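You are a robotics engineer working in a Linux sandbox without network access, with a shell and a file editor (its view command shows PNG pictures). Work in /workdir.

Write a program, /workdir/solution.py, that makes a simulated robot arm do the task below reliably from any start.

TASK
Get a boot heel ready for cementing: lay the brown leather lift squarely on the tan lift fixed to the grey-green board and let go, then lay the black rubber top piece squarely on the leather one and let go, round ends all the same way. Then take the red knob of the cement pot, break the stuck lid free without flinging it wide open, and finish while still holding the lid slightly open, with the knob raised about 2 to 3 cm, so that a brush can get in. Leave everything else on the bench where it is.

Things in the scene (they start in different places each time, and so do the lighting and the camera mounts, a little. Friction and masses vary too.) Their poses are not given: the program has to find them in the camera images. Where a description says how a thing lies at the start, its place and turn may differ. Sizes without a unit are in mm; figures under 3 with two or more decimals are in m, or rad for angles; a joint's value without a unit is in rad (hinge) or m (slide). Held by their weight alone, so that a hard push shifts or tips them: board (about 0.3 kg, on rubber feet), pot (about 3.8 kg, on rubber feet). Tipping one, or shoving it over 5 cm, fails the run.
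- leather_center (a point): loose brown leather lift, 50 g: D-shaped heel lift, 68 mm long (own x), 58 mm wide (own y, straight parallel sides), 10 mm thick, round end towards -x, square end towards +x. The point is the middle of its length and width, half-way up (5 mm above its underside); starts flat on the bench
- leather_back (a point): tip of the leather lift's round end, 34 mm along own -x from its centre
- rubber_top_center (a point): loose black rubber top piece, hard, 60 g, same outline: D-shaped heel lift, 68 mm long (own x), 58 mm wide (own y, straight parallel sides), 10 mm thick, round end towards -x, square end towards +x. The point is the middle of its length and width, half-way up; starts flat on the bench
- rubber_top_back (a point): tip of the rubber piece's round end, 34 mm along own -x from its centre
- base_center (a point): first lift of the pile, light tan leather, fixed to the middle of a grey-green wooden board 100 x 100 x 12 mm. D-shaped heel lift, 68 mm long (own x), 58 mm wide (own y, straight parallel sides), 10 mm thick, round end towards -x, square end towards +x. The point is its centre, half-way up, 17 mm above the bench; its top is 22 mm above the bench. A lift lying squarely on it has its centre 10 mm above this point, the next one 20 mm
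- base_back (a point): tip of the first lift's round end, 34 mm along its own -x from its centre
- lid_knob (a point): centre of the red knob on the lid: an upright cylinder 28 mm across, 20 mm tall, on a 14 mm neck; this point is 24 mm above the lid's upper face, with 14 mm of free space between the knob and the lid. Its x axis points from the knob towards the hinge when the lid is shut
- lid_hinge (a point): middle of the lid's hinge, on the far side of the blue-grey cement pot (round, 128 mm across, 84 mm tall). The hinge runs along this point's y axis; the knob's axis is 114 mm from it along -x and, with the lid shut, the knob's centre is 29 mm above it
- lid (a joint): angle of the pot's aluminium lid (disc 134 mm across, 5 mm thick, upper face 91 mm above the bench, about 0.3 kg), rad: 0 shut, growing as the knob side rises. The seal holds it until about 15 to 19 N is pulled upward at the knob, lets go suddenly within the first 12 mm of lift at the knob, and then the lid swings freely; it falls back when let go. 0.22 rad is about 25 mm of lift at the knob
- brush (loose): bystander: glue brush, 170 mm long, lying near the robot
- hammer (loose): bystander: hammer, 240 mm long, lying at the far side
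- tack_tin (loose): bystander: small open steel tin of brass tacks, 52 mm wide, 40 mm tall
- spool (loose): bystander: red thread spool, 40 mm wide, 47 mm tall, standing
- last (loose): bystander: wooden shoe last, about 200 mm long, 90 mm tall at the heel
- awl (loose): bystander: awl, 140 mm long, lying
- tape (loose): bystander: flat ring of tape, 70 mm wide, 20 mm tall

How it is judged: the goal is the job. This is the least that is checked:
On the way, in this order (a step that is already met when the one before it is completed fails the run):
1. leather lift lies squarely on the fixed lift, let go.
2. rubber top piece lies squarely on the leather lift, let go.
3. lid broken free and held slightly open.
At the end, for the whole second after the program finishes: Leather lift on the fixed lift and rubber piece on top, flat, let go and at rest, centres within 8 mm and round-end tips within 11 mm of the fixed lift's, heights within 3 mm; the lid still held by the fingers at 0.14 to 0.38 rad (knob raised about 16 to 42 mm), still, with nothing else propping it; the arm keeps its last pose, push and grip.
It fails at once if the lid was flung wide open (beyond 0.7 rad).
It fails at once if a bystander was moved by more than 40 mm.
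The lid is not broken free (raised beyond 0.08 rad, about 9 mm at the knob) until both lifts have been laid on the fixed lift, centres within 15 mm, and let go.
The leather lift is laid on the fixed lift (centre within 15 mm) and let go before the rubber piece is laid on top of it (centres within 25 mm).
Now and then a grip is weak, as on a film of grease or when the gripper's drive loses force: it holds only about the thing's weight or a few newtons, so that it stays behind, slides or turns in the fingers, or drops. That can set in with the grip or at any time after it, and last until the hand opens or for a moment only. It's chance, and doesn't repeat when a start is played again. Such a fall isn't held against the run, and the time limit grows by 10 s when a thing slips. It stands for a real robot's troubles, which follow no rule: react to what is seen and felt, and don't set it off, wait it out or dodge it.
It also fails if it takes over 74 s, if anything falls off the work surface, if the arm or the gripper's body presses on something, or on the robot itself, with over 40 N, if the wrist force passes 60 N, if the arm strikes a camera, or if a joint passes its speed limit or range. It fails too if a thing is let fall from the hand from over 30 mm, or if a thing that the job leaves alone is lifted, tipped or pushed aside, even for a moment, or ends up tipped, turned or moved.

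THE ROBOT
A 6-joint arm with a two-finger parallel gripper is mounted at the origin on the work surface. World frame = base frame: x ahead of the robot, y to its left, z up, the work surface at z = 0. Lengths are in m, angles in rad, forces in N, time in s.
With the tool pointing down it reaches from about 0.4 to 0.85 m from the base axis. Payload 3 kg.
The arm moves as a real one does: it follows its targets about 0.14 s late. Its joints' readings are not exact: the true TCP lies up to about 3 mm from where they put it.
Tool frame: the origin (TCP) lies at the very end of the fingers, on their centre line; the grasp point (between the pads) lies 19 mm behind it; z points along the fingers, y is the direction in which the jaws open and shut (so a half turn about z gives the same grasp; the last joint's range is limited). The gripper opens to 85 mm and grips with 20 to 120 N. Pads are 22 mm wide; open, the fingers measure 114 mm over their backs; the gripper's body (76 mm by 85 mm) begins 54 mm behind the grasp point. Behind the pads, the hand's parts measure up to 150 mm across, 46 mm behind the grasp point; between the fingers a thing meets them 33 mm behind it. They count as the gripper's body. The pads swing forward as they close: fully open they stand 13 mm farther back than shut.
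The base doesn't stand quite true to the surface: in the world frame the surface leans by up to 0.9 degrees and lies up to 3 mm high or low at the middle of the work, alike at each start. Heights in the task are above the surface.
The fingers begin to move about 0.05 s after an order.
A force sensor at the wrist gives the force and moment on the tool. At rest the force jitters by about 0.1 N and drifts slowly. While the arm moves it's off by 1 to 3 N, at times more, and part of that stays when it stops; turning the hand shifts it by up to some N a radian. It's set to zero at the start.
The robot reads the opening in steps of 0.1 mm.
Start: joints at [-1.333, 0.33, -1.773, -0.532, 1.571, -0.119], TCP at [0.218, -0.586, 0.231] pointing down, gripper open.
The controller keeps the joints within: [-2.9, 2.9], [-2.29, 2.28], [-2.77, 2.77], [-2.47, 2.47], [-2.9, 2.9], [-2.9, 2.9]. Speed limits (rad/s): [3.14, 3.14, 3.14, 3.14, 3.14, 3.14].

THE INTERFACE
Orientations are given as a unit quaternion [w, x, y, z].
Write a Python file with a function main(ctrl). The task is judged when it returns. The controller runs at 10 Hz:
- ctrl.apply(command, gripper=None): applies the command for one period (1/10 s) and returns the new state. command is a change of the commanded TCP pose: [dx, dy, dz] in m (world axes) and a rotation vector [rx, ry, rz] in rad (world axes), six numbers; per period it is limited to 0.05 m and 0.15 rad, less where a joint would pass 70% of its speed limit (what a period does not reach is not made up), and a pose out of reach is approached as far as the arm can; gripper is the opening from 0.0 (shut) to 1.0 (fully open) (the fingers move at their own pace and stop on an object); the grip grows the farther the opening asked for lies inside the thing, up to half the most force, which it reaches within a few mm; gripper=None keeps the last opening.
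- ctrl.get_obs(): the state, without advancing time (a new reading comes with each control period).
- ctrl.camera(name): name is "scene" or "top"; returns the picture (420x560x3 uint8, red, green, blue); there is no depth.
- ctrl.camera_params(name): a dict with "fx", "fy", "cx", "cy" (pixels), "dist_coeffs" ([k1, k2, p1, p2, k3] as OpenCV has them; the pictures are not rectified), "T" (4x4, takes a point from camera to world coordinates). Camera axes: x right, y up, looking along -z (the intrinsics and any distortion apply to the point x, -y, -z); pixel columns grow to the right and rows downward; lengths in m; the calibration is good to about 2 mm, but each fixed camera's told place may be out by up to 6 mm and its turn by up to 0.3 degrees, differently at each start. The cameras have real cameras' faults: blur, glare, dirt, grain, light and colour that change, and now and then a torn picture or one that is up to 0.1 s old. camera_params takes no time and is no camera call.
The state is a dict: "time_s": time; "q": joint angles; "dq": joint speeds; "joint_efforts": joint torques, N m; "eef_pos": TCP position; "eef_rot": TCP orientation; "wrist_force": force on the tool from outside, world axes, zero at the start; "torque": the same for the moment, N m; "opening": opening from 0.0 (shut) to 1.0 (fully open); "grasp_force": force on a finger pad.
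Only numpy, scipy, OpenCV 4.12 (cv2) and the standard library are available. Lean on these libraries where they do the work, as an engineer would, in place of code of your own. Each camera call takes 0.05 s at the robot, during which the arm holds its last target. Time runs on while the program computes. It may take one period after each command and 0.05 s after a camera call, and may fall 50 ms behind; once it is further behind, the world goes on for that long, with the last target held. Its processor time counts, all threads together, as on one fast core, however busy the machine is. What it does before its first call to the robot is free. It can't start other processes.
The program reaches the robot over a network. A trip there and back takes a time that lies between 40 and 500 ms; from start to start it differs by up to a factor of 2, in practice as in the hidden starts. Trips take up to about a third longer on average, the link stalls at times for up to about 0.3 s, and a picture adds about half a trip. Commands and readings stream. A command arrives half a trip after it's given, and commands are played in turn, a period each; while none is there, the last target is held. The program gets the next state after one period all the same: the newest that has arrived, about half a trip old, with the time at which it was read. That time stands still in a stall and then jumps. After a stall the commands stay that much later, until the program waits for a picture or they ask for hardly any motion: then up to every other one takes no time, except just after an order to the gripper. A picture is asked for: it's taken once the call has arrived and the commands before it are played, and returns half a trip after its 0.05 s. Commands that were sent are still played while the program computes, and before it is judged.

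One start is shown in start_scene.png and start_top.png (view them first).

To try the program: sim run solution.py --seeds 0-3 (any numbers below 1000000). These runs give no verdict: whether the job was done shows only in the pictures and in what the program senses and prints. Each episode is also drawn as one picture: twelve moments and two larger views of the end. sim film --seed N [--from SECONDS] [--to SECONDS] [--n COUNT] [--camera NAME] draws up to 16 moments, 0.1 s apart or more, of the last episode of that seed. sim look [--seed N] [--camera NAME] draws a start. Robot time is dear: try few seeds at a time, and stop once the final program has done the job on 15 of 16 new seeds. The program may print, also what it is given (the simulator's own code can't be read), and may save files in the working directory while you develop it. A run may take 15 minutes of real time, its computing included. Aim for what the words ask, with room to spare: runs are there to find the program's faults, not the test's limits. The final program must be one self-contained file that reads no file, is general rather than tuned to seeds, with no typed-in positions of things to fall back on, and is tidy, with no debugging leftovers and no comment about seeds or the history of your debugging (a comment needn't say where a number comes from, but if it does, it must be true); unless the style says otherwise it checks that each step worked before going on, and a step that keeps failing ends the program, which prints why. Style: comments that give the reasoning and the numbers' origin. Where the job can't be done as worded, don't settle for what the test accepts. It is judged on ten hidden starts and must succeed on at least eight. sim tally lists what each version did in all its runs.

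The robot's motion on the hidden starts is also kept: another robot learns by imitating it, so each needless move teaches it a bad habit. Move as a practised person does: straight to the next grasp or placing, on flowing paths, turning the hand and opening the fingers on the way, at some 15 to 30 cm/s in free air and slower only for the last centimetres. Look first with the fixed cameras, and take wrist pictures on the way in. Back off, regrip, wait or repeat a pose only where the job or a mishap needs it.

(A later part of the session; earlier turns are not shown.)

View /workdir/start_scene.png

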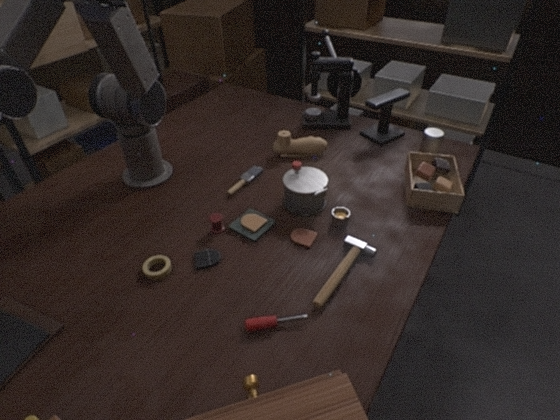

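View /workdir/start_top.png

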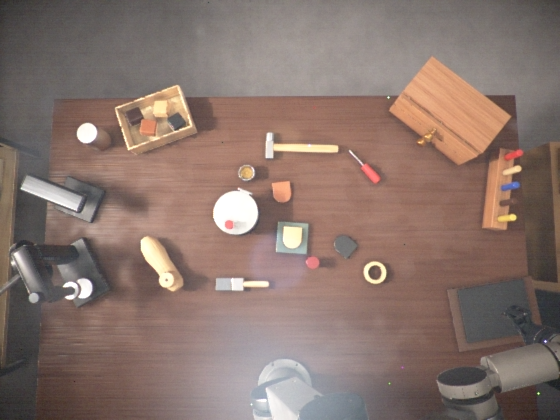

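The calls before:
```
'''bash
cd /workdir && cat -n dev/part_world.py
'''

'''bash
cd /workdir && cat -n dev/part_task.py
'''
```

```text
     1	
     2	
     3	# ---------------------------------------------------------------- world model
     4	PIECES = ("leather", "rubber")  # in the order of laying
     5	PILE_TOP = {"leather": BASE_TOP, "rubber": BASE_TOP + LIFT_THICK}  # what each is laid on
     6	LIFT_REACH = 0.045  # from a lift's centre to its corners
     7	FIT_ERROR = {"top": 0.0007, "scene": 0.0015}  # the scene camera is darker and looks aslant
     8	CAMERA_ERROR = np.repeat([0.003, np.radians(0.15)], 3)  # half of the stated bounds
     9	MIN_MATCH = 0.2  # true outlines scored about 0.3 and more in trial pictures
    10	MIN_LIKENESS = 0.3  # a lift that had moved scored 0.44 and more, an absent one 0.23 at most
    11	# A lift counts as square well inside the job's 8 and 11 mm: the pictures may be 2 mm out.
    12	SQUARE_CENTRE, SQUARE_TIP = 0.0045, 0.007
    13	
    14	
    15	class Sighting:
    16	    """A thing's pose as pixels, so that it gains from each correction of the cameras."""
    17	
    18	    def __init__(self, poses, height, weights=None):
    19	        self.height = height
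    20	        self.weights = [(weights or {}).get(camera, 1) / FIT_ERROR[camera.name] ** 2 for camera in poses]
    21	        self.pixels = {camera: camera.project(above_bench(pose[:2], height))
    22	                       for camera, pose in poses.items()}
    23	        self.yaws = {camera: pose[2] if len(pose) > 2 else 0.0 for camera, pose in poses.items()}
    24	
    25	    def pose_in(self, camera):
    26	        return np.r_[camera.locate(self.pixels[camera], self.height), self.yaws[camera]]
    27	
    28	    @property
    29	    def pose(self):
    30	        poses = np.array([self.pose_in(camera) for camera in self.pixels])
    31	        poses[:, 2] = poses[0, 2] + wrap(poses[:, 2] - poses[0, 2])
    32	        return np.average(poses, axis=0, weights=self.weights)
    33	
    34	
    35	def within_reach(places):
    36	    radius = np.linalg.norm(places[..., :2], axis=-1)
    37	    return (0.38 < radius) & (radius < 0.85)  # stated as about 0.4 to 0.85 m
    38	
    39	
    40	def window(centre, reach):
    41	    """The part of the plan view within `reach` of a place."""
    42	    row, col = np.int32((centre[:2] - PLAN[0, 0]) / CELL)
    43	    cells = int(reach / CELL)
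    44	    return PLAN[max(row - cells, 0):row + cells + 1, max(col - cells, 0):col + cells + 1]
    45	
    46	
    47	class World:
    48	    """What the two cameras tell about the things on the bench."""
    49	
    50	    def __init__(self, ctrl):
    51	        self.ctrl = ctrl
    52	        self.cameras = [Camera(name, ctrl.camera_params(name)) for name in ("top", "scene")]
    53	        self.top, self.scene = self.cameras
    54	        self.seen = {}  # thing: Sighting
    55	        self.landmarks = []  # sightings by both cameras, which tie them to each other
    56	        self.caps = []  # (pixel, world point) of the wrist, which tie them to the robot
    57	        self.backdrop = {}  # (camera, piece): the picture to expect without that piece
    58	        self.colour = {}  # (camera, piece): that piece's colour
    59	        self.clutter = None  # where other things stand, counted from the fixed lift
    60	
    61	    def photograph(self, camera, frames=1):
    62	        camera.develop([self.ctrl.camera(camera.name) for _ in range(frames)])
    63	
    64	    def pose(self, thing):
    65	        return self.seen[thing].pose
    66	
    67	    # ---- the first look
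    68	
    69	    def survey(self):
    70	        """Find everything, with the arm still at the side. Retries a spoilt picture."""
    71	        for frames in (2, 4, 4):
    72	            for camera in self.cameras:
    73	                self.photograph(camera, frames)
    74	            try:
    75	                self.find_all()
    76	                break
    77	            except Failure as failure:
    78	                reason = failure
    79	        else:
    80	            raise reason
    81	        self.learn_appearance()
    82	        self.landmarks = [self.seen[thing] for thing in ("base", "lid") + PIECES]
    83	        self.calibrate()
    84	
    85	    def find_all(self):
    86	        def find(thing, height, matches, fit, allowed=True, grid=PLAN, scene_weight=1.0):
    87	            poses, scores = best_match(grid, matches, allowed & within_reach(grid))
    88	            dbg(thing, np.array(list(scores.values())) * 100)
    89	            if np.mean(list(scores.values())) < MIN_MATCH:
    90	                raise Failure(f"cannot find the {thing} in the pictures")
    91	            # Glare or gloom can hide half an outline from one camera; the other then leads.
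    92	            weights = {c: max(score, 0.05) ** 4 for c, score in scores.items()}
    93	            weights[self.scene] *= scene_weight
    94	            self.seen[thing] = Sighting({c: fit(c, pose) for c, pose in poses.items()}, height, weights)
    95	
    96	        def distance(thing, grid=PLAN):
    97	            return np.linalg.norm(grid - self.pose(thing)[:2], axis=-1)
    98	
    99	        # The board and its lift together; the square repeats every 6 of the yaws.
   100	        low = {c: c.edges(LIFT_THICK) for c in self.cameras}
   101	        find("base", BASE_TOP,
   102	             {c: (np.tile(outline_match(low[c][0], c, "board", BOARD, YAWS[:6]), (4, 1, 1))
   103	                  + outline_match(c.edges(BASE_TOP)[0], c, "base", LIFT, YAWS)) / 2 for c in low},
   104	             lambda c, pose: refine(c, board_patches, pose))
   105	
   106	        def doubt(camera, piece):
   107	            """A lift is plain inside, which the tape ring and the tin are not. The rubber
   108	            is also grey, whereas a shadow keeps the redness of the bench."""
   109	            odd = low[camera][1].mean(axis=2) / 2
   110	            if piece == "rubber":
   111	                red = camera.sample(camera.picture, above_bench(PLAN, LIFT_THICK))[..., 1]
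   112	                odd += 0.15 * np.clip(1 + (red - np.median(red)) / 0.1, 0, 1)
   113	            core = stencil(circle(0.02))
   114	            return cv2.filter2D(odd, -1, core / core.sum())
   115	
   116	        for piece in PIECES:
   117	            find(piece, LIFT_THICK,
   118	                 {c: outline_match(low[c][0], c, piece, LIFT, YAWS) - doubt(c, piece) for c in low},
   119	                 lambda c, pose: refine(c, lambda p: prism(placed(LIFT, p), 0, LIFT_THICK), pose),
   120	                 distance("base") > BOARD_SIDE / 2)
   121	
   122	        def pot(camera, centre):  # from above, its side is no more than a shadow by the lid
   123	            return pot_patches(centre)[-1:] if camera is self.top else pot_patches(centre)
   124	
   125	        find("lid", LID_TOP,
   126	             {c: outline_match(c.edges(LID_TOP)[0], c, "lid", circle(LID_RADIUS)) for c in low},
   127	             lambda c, pose: refine(c, partial(pot, c), pose[:2]))
   128	
   129	        # From the side the knob's lower edge is dark and lost, so it looks 4 mm higher than
   130	        # it is, and its place was found about 3 times less sure than that of other things.
   131	        def fit_knob(camera, pose):
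   132	            def knob(centre):
   133	                return [knob_patch(centre) + [0, 0, 0.004 if camera is self.scene else 0]]
   134	
   135	            below = pot(camera, self.seen["lid"].pose_in(camera))
   136	            return refine(camera, lambda p: below + knob(p), pose[:2], region=knob, margin=3)
   137	
   138	        grid = window(self.pose("lid"), 2 * LID_RADIUS)
   139	        find("knob", KNOB_HEIGHT,
   140	             {c: outline_match(c.edges(KNOB_HEIGHT + 0.004, grid)[0], c, "knob", circle(KNOB_RADIUS))
   141	              for c in low},
   142	             fit_knob, abs(distance("lid", grid) - KNOB_OFF_CENTRE) < 0.015, grid, scene_weight=1 / 9)
   143	
   144	    def learn_appearance(self):
   145	        """Keep the lifts' colours and the bench without them, and map the clutter."""
   146	        for camera in self.cameras:
   147	            empty = camera.picture.copy()
   148	            for piece in PIECES:
   149	                solid = prism(placed(LIFT, self.seen[piece].pose_in(camera)), 0, LIFT_THICK)
   150	                on, near = camera.silhouette(solid, 2), camera.silhouette(solid, 6)
   151	                self.colour[camera, piece] = np.median(
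   152	                    camera.picture[camera.silhouette(solid[1:])], axis=0)
   153	                empty[on] = np.median(camera.picture[near & ~on], axis=0)
   154	            self.backdrop[camera, "leather"] = empty.copy()
   155	            laid = prism(placed(LIFT, self.seen["base"].pose_in(camera)), BASE_TOP, PILE_TOP["rubber"])
   156	            empty[camera.silhouette(laid)] = self.colour[camera, "leather"]
   157	            self.backdrop[camera, "rubber"] = empty
   158	
   159	        # Clutter is whatever is lighter than the bench round it or of another colour;
   160	        # what is only darker is shadow. The board and the pot are known by their sizes.
   161	        points = above_bench(PLAN, 0.03)  # between the tops of the tape and the spool
   162	        plan = cv2.GaussianBlur(self.top.sample(self.backdrop[self.top, "leather"], points), (0, 0), 1.0)
   163	        levels = np.uint8(np.clip(100 * (plan - np.median(plan[::4, ::4], axis=(0, 1))) + 128, 0, 255))
   164	        odd = np.float32(levels) - cv2.medianBlur(levels, 41)
   165	        odd /= np.median(np.abs(odd[::2, ::2]), axis=(0, 1)) + 0.6
   166	        odd[..., 0] = np.maximum(odd[..., 0], 0)
   167	        board = self.top.silhouette(board_patches(self.seen["base"].pose_in(self.top)), 3)
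   168	        taken = (np.linalg.norm(odd, axis=-1) > 5.5) & (self.top.sample(np.float32(board), points) == 0)
   169	        self.clutter = PLAN[taken] - self.seen["base"].pose_in(self.top)[:2]
   170	
   171	    def clutter_places(self):
   172	        return self.clutter + self.seen["base"].pose_in(self.top)[:2]
   173	
   174	    # ---- tying the cameras to the robot
   175	
   176	    def calibrate(self):
   177	        """Shift and turn both cameras, no more than is likely, until they agree with
   178	        each other on the landmarks and the top camera agrees with the robot on its wrist."""
   179	        def residuals(errors):
   180	            for camera, error in zip(self.cameras, errors.reshape(2, 6)):
   181	                camera.correct(error * CAMERA_ERROR)
   182	            gaps = [(mark.pose_in(self.top) - mark.pose_in(self.scene))[:2] / 0.002
   183	                    for mark in self.landmarks]
   184	            slips = [(self.top.project(point) - pixel) / 0.4 for pixel, point in self.caps]  # 1 mm
   185	            return np.concatenate([errors] + gaps + slips)
   186	
   187	        residuals(least_squares(residuals, np.zeros(12), loss="soft_l1", f_scale=2, xtol=0.01).x)
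   188	
   189	    def sight_wrist(self):
   190	        """Take a top picture and use the wrist in it as a marker. The cameras' told poses
   191	        can put a thing 10 mm out, more than the job allows. Returns whether it was seen."""
   192	        self.photograph(self.top)
   193	        backdrop = self.backdrop[self.top, "leather"]
   194	        draw = partial(wrist_patches, self.ctrl.get_obs())
   195	        work = Patchwork(self.top, self.top.silhouette(draw(0)[2:], 6), backdrop)
   196	        shifts = np.mgrid[-2:3, -2:3].reshape(2, -1).T * 0.004
   197	        costs = [work.cost(draw(shift)) for shift in shifts]
   198	        shift = refine(self.top, draw, shifts[np.argmin(costs)], lambda s: draw(s)[2:], 3, backdrop)
   199	        dbg('cap', shift * 1e3, round(np.median(costs) - min(costs), 2))
   200	        # A real wrist fits clearly best at one place, within the cameras' stated error.
   201	        if np.median(costs) - min(costs) < 0.15 or np.linalg.norm(shift) > 0.013:
   202	            return False
   203	        self.caps.append((self.top.project(draw(shift)[-1].mean(axis=0)), draw(0)[-1].mean(axis=0)))
   204	        self.calibrate()
   205	        return True
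   206	
   207	    def clearance(self, camera, points):
   208	        """By how much the sight lines to the points pass the arm. The arm is taken as a
   209	        string of balls, sized from pictures: hand, wrist, level forearm and its joint."""
   210	        tcp = self.ctrl.get_obs()["eef_pos"]
   211	        inward = np.r_[-tcp[:2], 0] / np.linalg.norm(tcp[:2])
   212	        balls = ([(0, up, 0.07) for up in (0.05, 0.1)]
   213	                 + [(0, up, 0.045) for up in (0.16, 0.21, 0.27)]
   214	                 + [(back, 0.25, 0.045) for back in (0.05, 0.1, 0.15)] + [(0.25, 0.27, 0.09)])
   215	        rays = points - camera.position
   216	        rays /= np.linalg.norm(rays, axis=-1, keepdims=True)
   217	        gaps = []
   218	        for back, up, radius in balls:
   219	            centre = tcp + back * inward + [0, 0, up] - camera.position
   220	            gaps.append(np.linalg.norm(np.cross(rays, centre), axis=-1) - radius)
   221	        return np.min(gaps, axis=0)
   222	
   223	    # ---- where the lifts lie
   224	
   225	    def supports(self, piece):
   226	        """(outline, bottom, top) of the known things that a piece can come to lie on."""
   227	        base = self.pose("base")
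   228	        other = self.seen["leather" if piece == "rubber" else "rubber"]
   229	        return sorted([(placed(BOARD, base), 0, BOARD_TOP), (placed(LIFT, base), BOARD_TOP, BASE_TOP),
   230	                       (placed(LIFT, other.pose), other.height - LIFT_THICK, other.height)],
   231	                      key=lambda solid: solid[2])
   232	
   233	    def floor(self, piece, places):
   234	        """Height of those things, or of the bench, at the given places."""
   235	        return np.max([top * (inside(places, outline) > 0)
   236	                       for outline, _, top in self.supports(piece)], axis=0)
   237	
   238	    def rest(self, piece, pose):
   239	        """(tilt, height) of the underside of a piece at this pose. It settles in the plane
   240	        that clears all below it and leaves its centre of mass lowest."""
   241	        points = np.vstack([LIFT * share for share in (0.93, 0.75, 0.5, 0.25)])  # 2 mm spare
   242	        points = np.vstack([points, (points + np.roll(points, 1, axis=0)) / 2])
   243	        # A D's centre of mass lies 3 mm from its middle, towards the square end.
   244	        *slope, height = linprog([0.003, 0, 1], -np.c_[points, np.ones(len(points))],
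   245	                                 -self.floor(piece, placed(points, pose)), bounds=(None, None)).x
   246	        return np.arctan(placed(slope, [0, 0, pose[2] - np.pi / 2])), height
   247	
   248	    def spot(self, piece, camera, grid, height):
   249	        """Roughly find a piece that has moved, as a D that has taken on its colour since
   250	        the first look. Outlines alone would confuse it with the fixed lift."""
   251	        points = above_bench(grid, height)
   252	        now, before = (cv2.blur(camera.sample(picture, points), (3, 3))
   253	                       for picture in (camera.picture, self.backdrop[camera, piece]))
   254	        now -= np.median(now - before, axis=(0, 1))  # the light has changed since
   255	        weights = np.float32([0.15, 1, 1])  # lightness counts less: the arm casts shadows
   256	        changed, unlike = (now - before) ** 2 @ weights, (now - self.colour[camera, piece]) ** 2 @ weights
   257	        likeness = changed / (changed + unlike + 1e-4)
   258	        kernels = [stencil(placed(LIFT, [0, 0, yaw])) for yaw in YAWS]
   259	        around = cv2.blur(likeness, (33, 33))  # a square of 0.1 m, a third of it the lift
   260	        match = np.array([cv2.filter2D(likeness, -1, k / k.sum()) - around for k in kernels]) * 1.5
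   261	        poses, scores = best_match(grid, {camera: match}, self.clearance(camera, points) > LIFT_WIDTH / 2)
   262	        dbg('spot', piece, camera.name, round(float(scores[camera]), 2), poses[camera] * [1e3, 1e3, 57.3])
   263	        return poses[camera] if scores[camera] > MIN_LIKENESS else None
   264	
   265	    def measure(self, piece, cameras, guesses, favour=0.0):
   266	        """Fit a piece's pose exactly from each guess and keep the fit that explains the
   267	        pictures best; another must beat the first guess by `favour`."""
   268	        sightings, faces = [], {camera: [] for camera in cameras}
   269	        for guess in guesses:
   270	            rest = self.rest(piece, guess)
   271	
   272	            def solid(pose):
   273	                face = in_space(LIFT, LIFT_THICK, pose, rest)
   274	                return [np.vstack([in_space(LIFT, 0, pose, rest), face]), face]
   275	
   276	            poses = {c: refine(c, solid, guess, margin=3, backdrop=self.backdrop[c, piece])
   277	                     for c in cameras}
   278	            sightings.append(Sighting(poses, rest[1] + LIFT_THICK))
   279	            for camera in cameras:
   280	                faces[camera].append(solid(poses[camera])[1])
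   281	        # Only upper faces are compared: a side's free colour could stand in for a missed corner.
   282	        costs = np.zeros(len(guesses))
   283	        for camera in cameras:
   284	            work = Patchwork(camera, camera.silhouette(faces[camera], 2), self.backdrop[camera, piece])
   285	            costs += [work.cost([face]) for face in faces[camera]]
   286	        dbg('fits', [(placed((f.pose - self.seen['base'].pose_in(cameras[0]))[:2], [0, 0, -self.pose('base')[2]]) * 1e3, round(float(wrap(f.pose - self.pose('base'))[2]) * 57.3, 1), round(float(f.height) * 1e3), round(float(c), 2)) for f, c in zip(sightings, costs)])
   287	        costs[0] -= favour
   288	        self.seen[piece] = sightings[costs.argmin()]
   289	
   290	    def measure_any_turn(self, piece, pose):
   291	        """Measure a piece that has gone astray, in each camera that can see it. A D is
   292	        nearly square and a shadow can make it seem turned, so it is tried eight ways round."""
   293	        place = above_bench(pose[:2], BASE_TOP)
   294	        margins = {camera: self.clearance(camera, place) for camera in self.cameras}
   295	        cameras = [c for c in self.cameras if margins[c] >= min(LIFT_REACH, max(margins.values()))]
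   296	        for camera in cameras:
   297	            self.photograph(camera, 2)
   298	        self.measure(piece, cameras, [pose + [0, 0, turn] for turn in YAWS[::3]])
   299	        self.measure(piece, cameras, [self.pose(piece)])  # again, now that its tilt is known
   300	
   301	    def inspect_pile(self, piece):
   302	        """Measure a piece that was laid on the pile, with the top picture just taken or,
   303	        if the arm is in its way, a scene picture. Returns whether it was seen there."""
   304	        height = PILE_TOP[piece] + LIFT_THICK
   305	        for camera in self.cameras:
   306	            base = self.seen["base"].pose_in(camera)
   307	            if self.clearance(camera, above_bench(base[:2], height)) > LIFT_REACH:
   308	                if camera is self.scene:
   309	                    self.photograph(camera, 2)
   310	                pose = self.spot(piece, camera, window(base, 0.09), height)
   311	                if pose is not None:
   312	                    # It was let go in place, so it takes clear evidence to doubt that.
   313	                    self.measure(piece, [camera], [base, pose], favour=0.2)
   314	                    if not self.is_square(piece):
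   315	                        self.measure_any_turn(piece, self.pose(piece))
   316	                    return True
   317	        return False
   318	
   319	    def search(self, piece, near):
   320	        """Look for a piece that fell near a place. Returns whether it was found."""
   321	        self.photograph(self.top, 2)
   322	        pose = self.spot(piece, self.top, window(near, 0.25), BASE_TOP)
   323	        if pose is not None:
   324	            self.measure_any_turn(piece, pose)
   325	        return pose is not None
   326	
   327	    def assume_laid(self, piece):
   328	        self.seen[piece] = Sighting({self.top: self.seen["base"].pose_in(self.top)},
   329	                                    PILE_TOP[piece] + LIFT_THICK)
   330	
   331	    def is_square(self, piece):
   332	        axis = [[0, 0], [-LIFT_LENGTH / 2, 0]]  # the centre and the round end's tip
   333	        seen = self.seen[piece]
   334	        camera = next(iter(seen.pixels))  # within one camera, its errors cancel
   335	        off = np.linalg.norm(placed(axis, seen.pose_in(camera))
   336	                             - placed(axis, self.seen["base"].pose_in(camera)), axis=1)
   337	        return off[0] < SQUARE_CENTRE and off[1] < SQUARE_TIP
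   338	
   339	    # ---- the pot
   340	
   341	    def knob_pose(self):
   342	        """The knob's place, and the direction from it to the hinge."""
   343	        knob = self.pose("knob")[:2]
   344	        across = self.pose("lid")[:2] - knob
   345	        return np.r_[knob, np.arctan2(across[1], across[0])]
   346	
   347	    def knob_rise(self, expected):
   348	        """How far the knob is raised, from the lid's angle that best explains a new scene
   349	        picture. The `expected` rise stands unless the picture speaks clearly against it."""
   350	        self.photograph(self.scene, 2)
   351	        knob, centre = self.knob_pose(), self.seen["lid"].pose_in(self.scene)
   352	        hinge = above_bench(placed([HINGE_BACK - KNOB_OFF_CENTRE, 0], [*centre[:2], knob[2]]),
   353	                            KNOB_HEIGHT - HINGE_DOWN)
   354	        axis = np.r_[heading(knob[2] + np.pi / 2), 0]
   355	        body, lid = pot_patches(centre)
   356	        angles = np.arange(0, 0.45, 0.01)
   357	        lids = [Rotation.from_rotvec(angle * axis).apply(lid - hinge) + hinge for angle in angles]
   358	        # The fingers, and the wider linkage above them, hide a part of the lid.
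   359	        tcp = self.ctrl.get_obs()["eef_pos"]
   360	        hand = [np.vstack([np.c_[placed(rectangle(*size), [*tcp[:2], knob[2]]), np.full(4, tcp[2] + up)]
   361	                           for up in ups])
   362	                for size, ups in (((0.034, 0.066), (-0.012, 0.05)), ((0.05, 0.13), (0.04, 0.15)))]
   363	        work = Patchwork(self.scene, self.scene.silhouette(lids, 3) & ~self.scene.silhouette(hand))
   364	        costs = [work.cost([body, raised]) for raised in lids]
   365	        rises = HINGE_BACK * np.sin(angles) - HINGE_DOWN * (1 - np.cos(angles))
   366	        dbg('lidfit', rises[np.argmin(costs)] * 1e3, round(np.interp(expected, rises, costs) - min(costs), 2), round(costs[0] - min(costs), 2))
   367	        if np.interp(expected, rises, costs) < min(costs) + 0.15:
   368	            return expected
   369	        return rises[np.argmin(costs)]
```

```text
     1	
     2	
     3	# --------------------------------------------------------------------- motion
     4	PERIOD = 0.1
     5	SPEED, CLIMB, TURN = 0.28, 0.2, 1.4  # m/s across, m/s up and down, rad/s (1.5 is the limit)
     6	TILT, MAX_TILT = 0.4, 0.5  # rad/s and rad; tilting swings the whole forearm
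     7	CLOSING_IN = 0.07  # m/s for the last centimetres
     8	EASE = np.array([1, 3, 4, 3, 1]) / 12  # spreads a change of speed over 0.4 s
     9	BRISK = np.array([1, 2, 1]) / 4  # the same over 0.2 s, for short moves
    10	NEAREST = 0.44  # the elbow folds nearly to its stop at 0.4 m from the base
    11	WRIST_RANGE = 2.84  # the last joint stops at 2.9 rad
    12	
    13	
    14	def pad_setback(opening):
    15	    """How far the fingertips stand behind the TCP. They swing on an arc: 13 mm back
    16	    when fully open, and taken to grow with the square of the opening."""
    17	    return 0.013 * (opening / JAW_MAX) ** 2.5
    18	
    19	
    20	def shift(x=0.0, y=0.0, z=0.0):
    21	    """A change of pose without a turn."""
    22	    return np.array([x, y, z, 0, 0, 0])
    23	
    24	
    25	def backwards(pose):
    26	    """The change of pose that draws the tool back by 1 along its own axis."""
    27	    return shift(*tilted(pose[4:]).apply([0, 0, 1]))
    28	
    29	
    30	def profile(periods, ease):
    31	    """Shares of a move for each period: a steady pace with eased ends."""
    32	    count = max(int(np.ceil(periods)), 1)
    33	    return np.convolve(np.ones(count) / count, ease)
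    34	
    35	
    36	class Arm:
    37	    """The arm with its tool pointing down. A pose is (x, y, z, yaw, tilt x, tilt y). The
    38	    yaw, that of the tool's x axis, is counted on through whole turns, as the last joint's
    39	    range is limited. The tilt is zero except for a piece that has fallen and leans."""
    40	
    41	    def __init__(self, ctrl):
    42	        self.ctrl = ctrl
    43	        state = ctrl.get_obs()
    44	        position, joints = state["eef_pos"], state["q"]
    45	        self.target = np.r_[position, joints[0] - joints[5], 0, 0]  # holds for a downward tool
    46	        # The wrist lies to one side of the plane in which the first joint turns the arm.
    47	        self.side = position[:2] @ heading(joints[0] + np.pi / 2)
    48	
    49	    position = property(lambda self: self.ctrl.get_obs()["eef_pos"])
    50	    force = property(lambda self: self.ctrl.get_obs()["wrist_force"])
    51	    opening = property(lambda self: self.ctrl.get_obs()["opening"] * JAW_MAX)
    52	    grip = property(lambda self: self.ctrl.get_obs()["grasp_force"])
    53	
    54	    def first_joint(self, place):
    55	        return np.arctan2(place[1], place[0]) - np.arcsin(self.side / np.hypot(*place[:2]))
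    56	
    57	    def yaws(self, place, yaw):
    58	        """Those of yaw's whole turns that the last joint can reach at a place."""
    59	        turns = yaw + 2 * np.pi * np.arange(-2, 3)
    60	        return list(turns[np.abs(self.first_joint(place) - turns) < WRIST_RANGE])
    61	
    62	    def step(self, change, opening=None):
    63	        goal = self.target + change
    64	        turn = tilted(goal[4:]) * Rotation.from_euler("z", change[3]) * tilted(self.target[4:]).inv()
    65	        self.ctrl.apply(np.r_[change[:3], turn.as_rotvec()],
    66	                        None if opening is None else opening / JAW_MAX)
    67	        self.target = goal
    68	
    69	    def run(self, changes, opening=None, stop=lambda: False):
    70	        """Play a move. Returns False if `stop` cut it short; then the arm brakes gently."""
    71	        for change in changes:
    72	            self.step(change, opening)
    73	            if stop():
    74	                if np.linalg.norm(change[:3]) > 0.01:
    75	                    for share in (0.6, 0.25):
    76	                        self.step(share * change)
    77	                return False
    78	        return True
    79	
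    80	    def wait(self, periods, opening=None, until=lambda: False):
    81	        """Hold still for at most so many periods. Returns whether `until` came true."""
    82	        return not self.run(np.zeros((periods, 6)), opening, until)
    83	
    84	    def descend(self, goal, stop):
    85	        """The last centimetres down to a grasp. Any sideways correction comes first,
    86	        because the joints take most of a second to make up small errors."""
    87	        move = goal - self.target
    88	        depth = move @ backwards(goal)
    89	        changes = np.outer(profile(abs(depth) / CLOSING_IN / PERIOD, BRISK), depth * backwards(goal))
    90	        changes[:len(BRISK)] += np.outer(BRISK, move - depth * backwards(goal))
    91	        return self.run(changes, stop=stop)
    92	
    93	    def resync(self):
    94	        """At the end of a move: if the controller has cut it short, count on from where
    95	        the arm really is. Otherwise it is then within about 4 mm and still closing in."""
    96	        if np.linalg.norm(self.position - self.target[:3]) > 0.008:
    97	            self.target = np.r_[self.position, self.target[3:]]
    98	
    99	    def relax(self):
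   100	        """After a move in contact: bring the target back to where the joints have stuck,
   101	        so that they don't break loose and creep after it later, and come to rest."""
   102	        self.wait(2)
   103	        self.run(np.outer(BRISK, shift(*(self.position - self.target[:3]))))
   104	        self.wait(2)
   105	
   106	    def travel(self, goal, height, opening=None, after=0.06, stop=lambda: False):
   107	        """Up to `height`, across while turning, and down to the goal, as one flowing
   108	        move: each leg gathers speed while the one before it slows down. The fingers are
   109	        set to `opening` once the target has moved on by `after`."""
   110	        start = self.target
   111	        climb, fall = max(height - start[2], 0), max(height - goal[2], 0)
   112	        across = goal - start - shift(z=climb - fall)
   113	        seconds = max(np.linalg.norm(across[:3]) / SPEED,
   114	                      abs(across[3]) / TURN + np.linalg.norm(across[4:]) / TILT)
   115	        shares = profile(seconds / PERIOD, EASE)
   116	        middle = np.outer(shares, across)
   117	        # Where the straight line would pass too near the base, bow it outwards.
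   118	        done = np.r_[0, np.cumsum(shares)]
   119	        line = start[:2] + np.outer(done, across[:2])
   120	        radii = np.linalg.norm(line, axis=1)
   121	        bow = max(min(NEAREST, radii[0], radii[-1]) - radii.min(), 0)
   122	        middle[:, :2] += np.diff(line * (bow * np.sin(np.pi * done) / radii)[:, None], axis=0)
   123	
   124	        def vertical(distance):
   125	            shares = profile(abs(distance) / CLIMB / PERIOD, EASE)
   126	            return np.outer(shares, shift(z=distance))
   127	
   128	        changes = np.zeros((0, 6))
   129	        for leg in filter(np.any, (vertical(climb), middle, vertical(-fall))):
   130	            overlap = min(len(changes), len(EASE) - 1)
   131	            changes = np.vstack([changes, np.zeros((len(leg) - overlap, 6))])
   132	            changes[-len(leg):] += leg
   133	        moved = np.cumsum(np.linalg.norm(changes[:, :3], axis=1))
   134	        first, second = np.split(changes, [min(np.searchsorted(moved, after), len(changes) - 1)])
   135	        return self.run(first, stop=stop) and self.run(second, opening, stop)
   136	
   137	
   138	# -------------------------------------------------------------------- the job
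   139	TIP_CLEARANCE = 0.003  # fingertips over what lies below: the TCP may be that far out
   140	JAW_ROOM = 0.009  # on each side of a lift; about four times the calibrated error
   141	NIP, SQUEEZE = 0.003, 0.014  # openings asked for inside a lift; a full grip sinks in 5 mm
   142	HOVER = 0.035  # the look on the way in is taken this far above a grasp
   143	OVER_CLUTTER, OVER_POT = 0.075, 0.145  # to clear the 47 mm spool and the 125 mm knob
   144	KNOB_GRASP = 0.014  # TCP below the knob's centre: pads on all its height, 10 mm off the lid
   145	KNOB_ROOM, KNOB_SQUEEZE = 0.052, 0.020  # openings round the knob and asked for inside it
   146	KNOB_RAISE = 0.025  # the middle of the 2 to 3 cm asked for
   147	TRIES = 5  # a repeated try takes about 8 s, so five fit into the time allowed
   148	
   149	# Tool poses for taking and setting down, the width held, and how much of the piece's
   150	# edge the pads cover.
   151	Grasp = namedtuple("Grasp", "pick place width purchase")
   152	
   153	
   154	class Job:
   155	    def __init__(self, ctrl):
   156	        self.arm, self.world = Arm(ctrl), World(ctrl)
   157	
   158	    def run(self):
   159	        self.world.survey()
   160	        tries = dict.fromkeys(PIECES, 0)
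   161	        laid = None  # a piece that was let go and is still to be looked at
   162	        while True:
   163	            piece = next((p for p in PIECES if not self.world.is_square(p)), None)
   164	            # The look on the way in to each grasp also checks the step before it, which
   165	            # costs no detour. It corrects the cameras, so the grasp is then worked out anew.
   166	            if piece:
   167	                choice = self.choose_grasp(piece)
   168	                grasp = self.grasp(piece, *choice)
   169	                self.approach(grasp.pick, grasp.width + 2 * JAW_ROOM)
   170	            else:
   171	                self.approach(self.knob_grasp(), KNOB_ROOM)
   172	            if laid and not self.check_laid(laid):
   173	                laid = None
   174	                continue
   175	            if not piece:
   176	                return self.open_lid()
   177	            tries[piece] += 1
   178	            if tries[piece] > TRIES:
   179	                raise Failure(f"the {piece} piece is not square on the pile after {TRIES} tries")
   180	            laid = piece if self.lay(piece, self.grasp(piece, *choice)) else None
   181	
   182	    # ---- getting about
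   183	
   184	    def go(self, goal, **options):
   185	        """Travel as low as is safe: a slipping piece then has less far to fall."""
   186	        path = np.linspace(self.arm.target[:2], goal[:2], 20)
   187	        length = np.linalg.norm(path[-1] - path[0])
   188	        if np.linalg.norm(path - self.world.pose("lid")[:2], axis=1).min() < LID_RADIUS + 0.07:
   189	            height = OVER_POT  # the fingers and a piece between them reach out 60 mm
   190	        elif length < 0.02 and abs(goal[3] - self.arm.target[3]) < 0.5:
   191	            height = max(self.arm.target[2], goal[2]) + 0.005  # only a small shift
   192	        else:
   193	            height = OVER_CLUTTER
   194	        return self.arm.travel(goal, height, **options)
   195	
   196	    def approach(self, pose, opening):
   197	        """Go to just above a grasp and correct the cameras on the wrist there."""
   198	        self.go(pose + HOVER * backwards(pose), opening=min(opening, JAW_MAX))
   199	        if np.linalg.norm(pose[4:]) > 0.05:
   200	            return  # the wrist is a marker only when upright
   201	        self.arm.wait(1)  # the arm runs 0.14 s late, and the picture may be 0.1 s old
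   202	        # Until the wrist has been seen once, the cameras cannot be trusted for the job.
   203	        for _ in range(TRIES):
   204	            if self.world.sight_wrist() or self.world.caps:
   205	                break
   206	        else:
   207	            print("The wrist was not seen clearly; going on with the cameras as they were told.")
   208	        dbg('hover', (self.arm.position - self.arm.target[:3]) * 1e3)
   209	        self.arm.resync()
   210	
   211	    def step_aside(self, place, angle):
   212	        """Swing the arm, empty, round the base and out of the cameras' view of a place.
   213	        It goes to the right, where the bench is free and the pot is not."""
   214	        spot = NEAREST * heading(np.arctan2(place[1], place[0]) - angle)
   215	        middle = self.arm.first_joint(spot)
   216	        yaw = np.clip(self.arm.target[3], middle - WRIST_RANGE, middle + WRIST_RANGE)
   217	        self.go(np.r_[spot, OVER_POT, yaw, 0, 0])
   218	        self.arm.wait(1)
   219	
   220	    # ---- the lifts
   221	
   222	    def grasp(self, piece, quarter, pick_yaw, place_yaw):
   223	        """The poses for taking a piece and setting it down, with the tool so many
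   224	        quarter turns from the piece's axis: even is across it, odd is end to end."""
   225	        pose, base = self.world.pose(piece), self.world.pose("base")
   226	        # Across, the pads sit on the straight sides (from -5 mm on), near the centre of mass.
   227	        width, held = (LIFT_LENGTH, [0, 0]) if quarter % 2 else (LIFT_WIDTH, [0.007, 0])
   228	        rest = self.world.rest(piece, pose)
   229	        # The fingertips, 22 mm wide and 14 mm thick, must clear what they pass as they close.
   230	        jaws, along = heading(np.array([quarter + 1, quarter]) * np.pi / 2)
   231	        sweep = in_space([held + side * out * jaws + edge * along for side in (-1, 1)
   232	                          for out in width / 2 + np.linspace(0.003, JAW_ROOM + 0.015, 5)
   233	                          for edge in (-0.012, 0, 0.012)], 0, pose, rest)
   234	        below = self.world.floor(piece, sweep[:, :2]) + above_bench(pose[:2], 0)[2]
   235	        tips = max((below - sweep[:, 2]).max(), 0) + TIP_CLEARANCE
   236	        tcp = tips - pad_setback(width)
   237	        tilt = rest[0] * MAX_TILT / max(np.linalg.norm(rest[0]), MAX_TILT)
   238	        return Grasp(pick=np.r_[in_space(held, tcp, pose, rest), pick_yaw, tilt],
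   239	                     place=np.r_[above_bench(placed(held, base), PILE_TOP[piece] + tcp), place_yaw, 0, 0],
   240	                     width=width, purchase=LIFT_THICK - tips)
   241	
   242	    def crowding(self, pose, width, clutter):
   243	        """How deep (m) the open hand at this pose, with 3 mm to spare, would reach into
   244	        the pot and the clutter. At its widest it stands 33 mm beyond each pad, which the
   245	        pot is tall enough to meet; at the height of the spool's top it is about 27 mm."""
   246	        def depths(points, thickness, beyond):
   247	            hand = rectangle(thickness, width + 2 * (JAW_ROOM + beyond))
   248	            return np.maximum(inside(points, placed(hand, pose[[0, 1, 3]])) + 0.003, 0)
   249	
   250	        pot = depths(circle(LID_RADIUS, 48) + self.world.pose("lid")[:2], 0.04, 0.033).max()
   251	        # The mean of the deepest 8 cells, so that specks in the picture count little.
   252	        return pot + np.sort(depths(clutter, 0.03, 0.027))[-8:].sum() / 8
   253	
   254	    def choose_grasp(self, piece):
   255	        """The quickest grasp that is roomy and within the wrist's range at both ends.
   256	        Costs are in seconds of turning; 1 mm of crowding or lost purchase counts as one."""
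   257	        pose, base = self.world.pose(piece), self.world.pose("base")
   258	        clutter = self.world.clutter_places()
   259	        options = []
   260	        for quarter in range(4):
   261	            for pick in self.arm.yaws(pose, pose[2] + quarter * np.pi / 2):
   262	                for place in self.arm.yaws(base, base[2] + quarter * np.pi / 2):
   263	                    grasp = self.grasp(piece, quarter, pick, place)
   264	                    cost = (abs(pick - self.arm.target[3]) + abs(place - pick)) / TURN
   265	                    cost += 4 * (quarter % 2)  # a round end gives the less sure hold
   266	                    cost += 1000 * (self.crowding(grasp.pick, grasp.width, clutter)
   267	                                    + self.crowding(grasp.place, grasp.width, clutter[:0])
   268	                                    + 2 * (LIFT_THICK - TIP_CLEARANCE - grasp.purchase))
   269	                    options.append((cost, (quarter, pick, place)))
   270	        if not options or not within_reach(pose):
   271	            raise Failure(f"the {piece} piece lies out of reach")
   272	        dbg('options', [(round(float(c), 1), o[0]) for c, o in sorted(options)[:5]])
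   273	        return min(options)[1]
   274	
   275	    def lay(self, piece, grasp):
   276	        """From above a piece: take it, carry it to the pile, set it down and let go.
   277	        Returns False if it was lost on the way; it has then been found again."""
   278	        arm = self.arm
   279	        room, squeeze = min(grasp.width + 2 * JAW_ROOM, JAW_MAX), grasp.width - SQUEEZE
   280	
   281	        def lost():  # the fingers have shut to where they were asked
   282	            return arm.opening < squeeze + 0.002 and arm.grip < 1
   283	
   284	        unloaded = arm.force[2]
   285	        if not arm.descend(grasp.pick, stop=lambda: arm.force[2] > unloaded + 8):
   286	            print(f"The fingers met something on the way down to the {piece} piece.")
   287	            return self.recover(piece, room)
   288	        arm.wait(1)
   289	        # The pads swing down as they squeeze, and a full grip pressed the piece on the bench
   290	        # with up to 40 N. So it is taken lightly, and squeezed once it is rising.
   291	        arm.wait(2, grasp.width - NIP)  # the fingers cover the room in 0.2 s
   292	        arm.wait(3, until=lambda: arm.grip > 5)
   293	        dbg('grip', piece, round(arm.opening * 1e3, 1), round(arm.grip, 1), arm.force, (arm.position - arm.target[:3]) * 1e3, self.arm.ctrl.get_obs()['time_s'])
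   294	        above = grasp.place + shift(z=0.009)
   295	        if not (self.go(above, opening=squeeze, after=0.02, stop=lost) and self.set_down(grasp, lost)):
   296	            print(f"The {piece} piece slipped from the fingers.")
   297	            return self.recover(piece, room)
   298	        arm.wait(2, room)
   299	        self.world.assume_laid(piece)
   300	        return True
   301	
   302	    def set_down(self, grasp, lost):
   303	        """Lower the piece until the pile is felt. Contact was measured at 10 to 25 N a mm
   304	        and is felt 0.3 s late, so the last 3 mm are taken at 5 mm/s. A piece that has slid
   305	        in the fingers touches sooner; 1 mm past its place it is let go in any case."""
   306	        arm = self.arm
   307	        forces = [arm.force[2]]
   308	        while (gap := arm.target[2] - grasp.place[2]) > -0.001:
   309	            arm.step(shift(z=-0.0013 if gap > 0.0035 else -0.0005))
   310	            if lost():
   311	                return False
   312	            if arm.force[2] > np.median(forces) + 3:  # above the reading's drift in motion
   313	                break
   314	            forces.append(arm.force[2])
   315	        dbg('set down', round(gap * 1e3, 1), np.array(forces), arm.force, (arm.position - arm.target[:3]) * 1e3, self.arm.ctrl.get_obs()['time_s'])
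   316	        return True
   317	
   318	    def recover(self, piece, room):
   319	        """Open the hand, get it out of the way and find where the piece lies now."""
   320	        place = self.arm.position[:2]
   321	        self.arm.wait(2, room)
   322	        for angle in (0.5, 1.0):
   323	            self.step_aside(place, angle)
   324	            if self.world.search(piece, place):
   325	                break
   326	        else:
   327	            raise Failure(f"cannot find the {piece} piece again")
   328	        # Falling rubber may have knocked the leather; that shows unless it lies on top.
   329	        apart = np.linalg.norm((self.world.pose(piece) - self.world.pose("base"))[:2])
   330	        if piece == "rubber" and apart > LIFT_LENGTH:
   331	            self.world.inspect_pile("leather")
   332	        return False
   333	
   334	    def check_laid(self, piece):
   335	        """Whether the piece is seen to lie square. If not, its true pose is now known."""
   336	        if not self.world.inspect_pile(piece):
   337	            base = self.world.pose("base")
   338	            self.step_aside(base, 0.5)
   339	            if not self.world.search(piece, base):
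   340	                raise Failure(f"cannot see the {piece} piece that was laid")
   341	            return False
   342	        if not self.world.is_square(piece):
   343	            print(f"The {piece} piece is not square; laying it again.")
   344	        return self.world.is_square(piece)
   345	
   346	    # ---- the lid
   347	
   348	    def knob_grasp(self):
   349	        """Jaws along the hinge, so that the knob can pivot between the pads as it rises."""
   350	        knob = self.world.knob_pose()
   351	        yaws = self.arm.yaws(knob, knob[2]) + self.arm.yaws(knob, knob[2] + np.pi)
   352	        return np.r_[above_bench(knob[:2], KNOB_HEIGHT - KNOB_GRASP),
   353	                     min(yaws, key=lambda yaw: abs(yaw - self.arm.target[3])), 0, 0]
   354	
   355	    def open_lid(self):
   356	        """From above the knob: take it, break the seal, and stay holding the lid ajar."""
   357	        arm = self.arm
   358	        for _ in range(TRIES):
   359	            limit = arm.force[2] + 10
   360	            if not arm.descend(self.knob_grasp(), stop=lambda: arm.force[2] > limit):
   361	                raise Failure("the fingers met something on the way down to the knob")
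   362	            unloaded = self.close_on_knob()
   363	            shut = arm.position[2]
   364	            self.swing_lid(shut, shut + KNOB_RAISE, unloaded)
   365	            arm.relax()
   366	            # A slipping knob can't be felt, as the free lid weighs less than the force
   367	            # reading drifts; so the lid's angle is checked in a picture.
   368	            raised = self.world.knob_rise(arm.position[2] - shut) if self.holds_knob() else 0
   369	            dbg('raised', raised * 1e3, (arm.position[2] - shut) * 1e3, arm.opening * 1e3, arm.force - unloaded, self.arm.ctrl.get_obs()['time_s'])
   370	            if abs(raised - KNOB_RAISE) < 0.007 and self.holds_knob():
   371	                return
   372	            print("The knob slipped in the fingers; taking it again.")
   373	            slid_to = arm.position[2] - raised
   374	            self.swing_lid(slid_to, slid_to, unloaded)  # let the lid down, not fall
   375	            arm.wait(2, KNOB_ROOM)
   376	        raise Failure(f"the lid could not be held open in {TRIES} tries")
   377	
   378	    def close_on_knob(self):
   379	        """Close at 3 cm/s. The pot will not give way, so if one pad touches early, the hand
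   380	        moves over by half the gap that is left. Returns the force reading with no load."""
   381	        arm = self.arm
   382	        jaws = heading(arm.target[3] + np.pi / 2)
   383	        unloaded, centred = arm.force, False
   384	        for opening in np.arange(KNOB_ROOM, 2 * KNOB_RADIUS - 0.001, -0.003)[1:]:
   385	            arm.wait(1, opening)
   386	            dbg('close', round(arm.opening * 1e3, 1), round(arm.grip, 1), arm.force - unloaded)
   387	            off = arm.opening / 2 - KNOB_RADIUS
   388	            if arm.grip < 0.5:
   389	                unloaded = arm.force
   390	            elif not centred and off > 0.002:
   391	                side = np.sign((arm.force - unloaded)[:2] @ jaws)
   392	                centred = arm.run(np.outer(BRISK, shift(*side * off * jaws)))
   393	        arm.wait(1, KNOB_SQUEEZE)
   394	        return unloaded
   395	
   396	    def holds_knob(self):
   397	        return self.arm.opening > KNOB_SQUEEZE + 0.002
   398	
   399	    @staticmethod
   400	    def give_way(force):
   401	        """A small level step along the force, beyond the 3 N that the reading may be off."""
   402	        excess = force[:2] - np.clip(force[:2], -3, 3)
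   403	        return shift(*np.clip(4e-5 * excess, -0.0005, 0.0005))
   404	
   405	    def swing_lid(self, shut, goal, unloaded):
   406	        """Move the held knob along its arc about the hinge until the TCP is at height
   407	        `goal`; at `shut` the lid is shut. The stiff arm meters out the motion, so the lid
   408	        can't fly when the seal lets go. In contact the joints stick and stay up to 5 mm
   409	        behind their target, so it is the measured height that is steered."""
   410	        arm = self.arm
   411	        to_hinge = heading(self.world.knob_pose()[2])
   412	        ups = []
   413	        for _ in range(50):
   414	            left, force = goal - arm.position[2], arm.force - unloaded
   415	            under_way = sum(ups[-3:])  # orders of the last 0.3 s do not show in the reading yet
   416	            if max(abs(left), abs(under_way)) < 0.0015 or not self.holds_knob():
   417	                return
   418	            if left < 0 and force[2] > 12:  # on the way down: the lid is shut
   419	                return
   420	            if force[2] < -35:  # the seal needs 19 N at most; 37 N would lift the pot
   421	                raise Failure("the lid does not come free")
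   422	            ups.append(np.clip(0.4 * (left - under_way), -0.002, 0.002))
   423	            over_hinge = HINGE_DOWN + arm.position[2] - shut
   424	            slope = over_hinge / np.sqrt(HINGE_BACK ** 2 + HINGE_DOWN ** 2 - over_hinge ** 2)
   425	            arm.step(ups[-1] * shift(*slope * to_hinge, 1) + self.give_way(force))
   426	            dbg('swing', round(left * 1e3, 1), round(arm.opening * 1e3, 1), round(arm.grip, 1), force)
   427	
   428	
   429	def main(ctrl):
   430	    try:
   431	        Job(ctrl).run()
   432	        print("Done: both lifts lie on the pile and the lid is held ajar.")
   433	    except Failure as failure:
   434	        print(f"Stopped: {failure}.")
```

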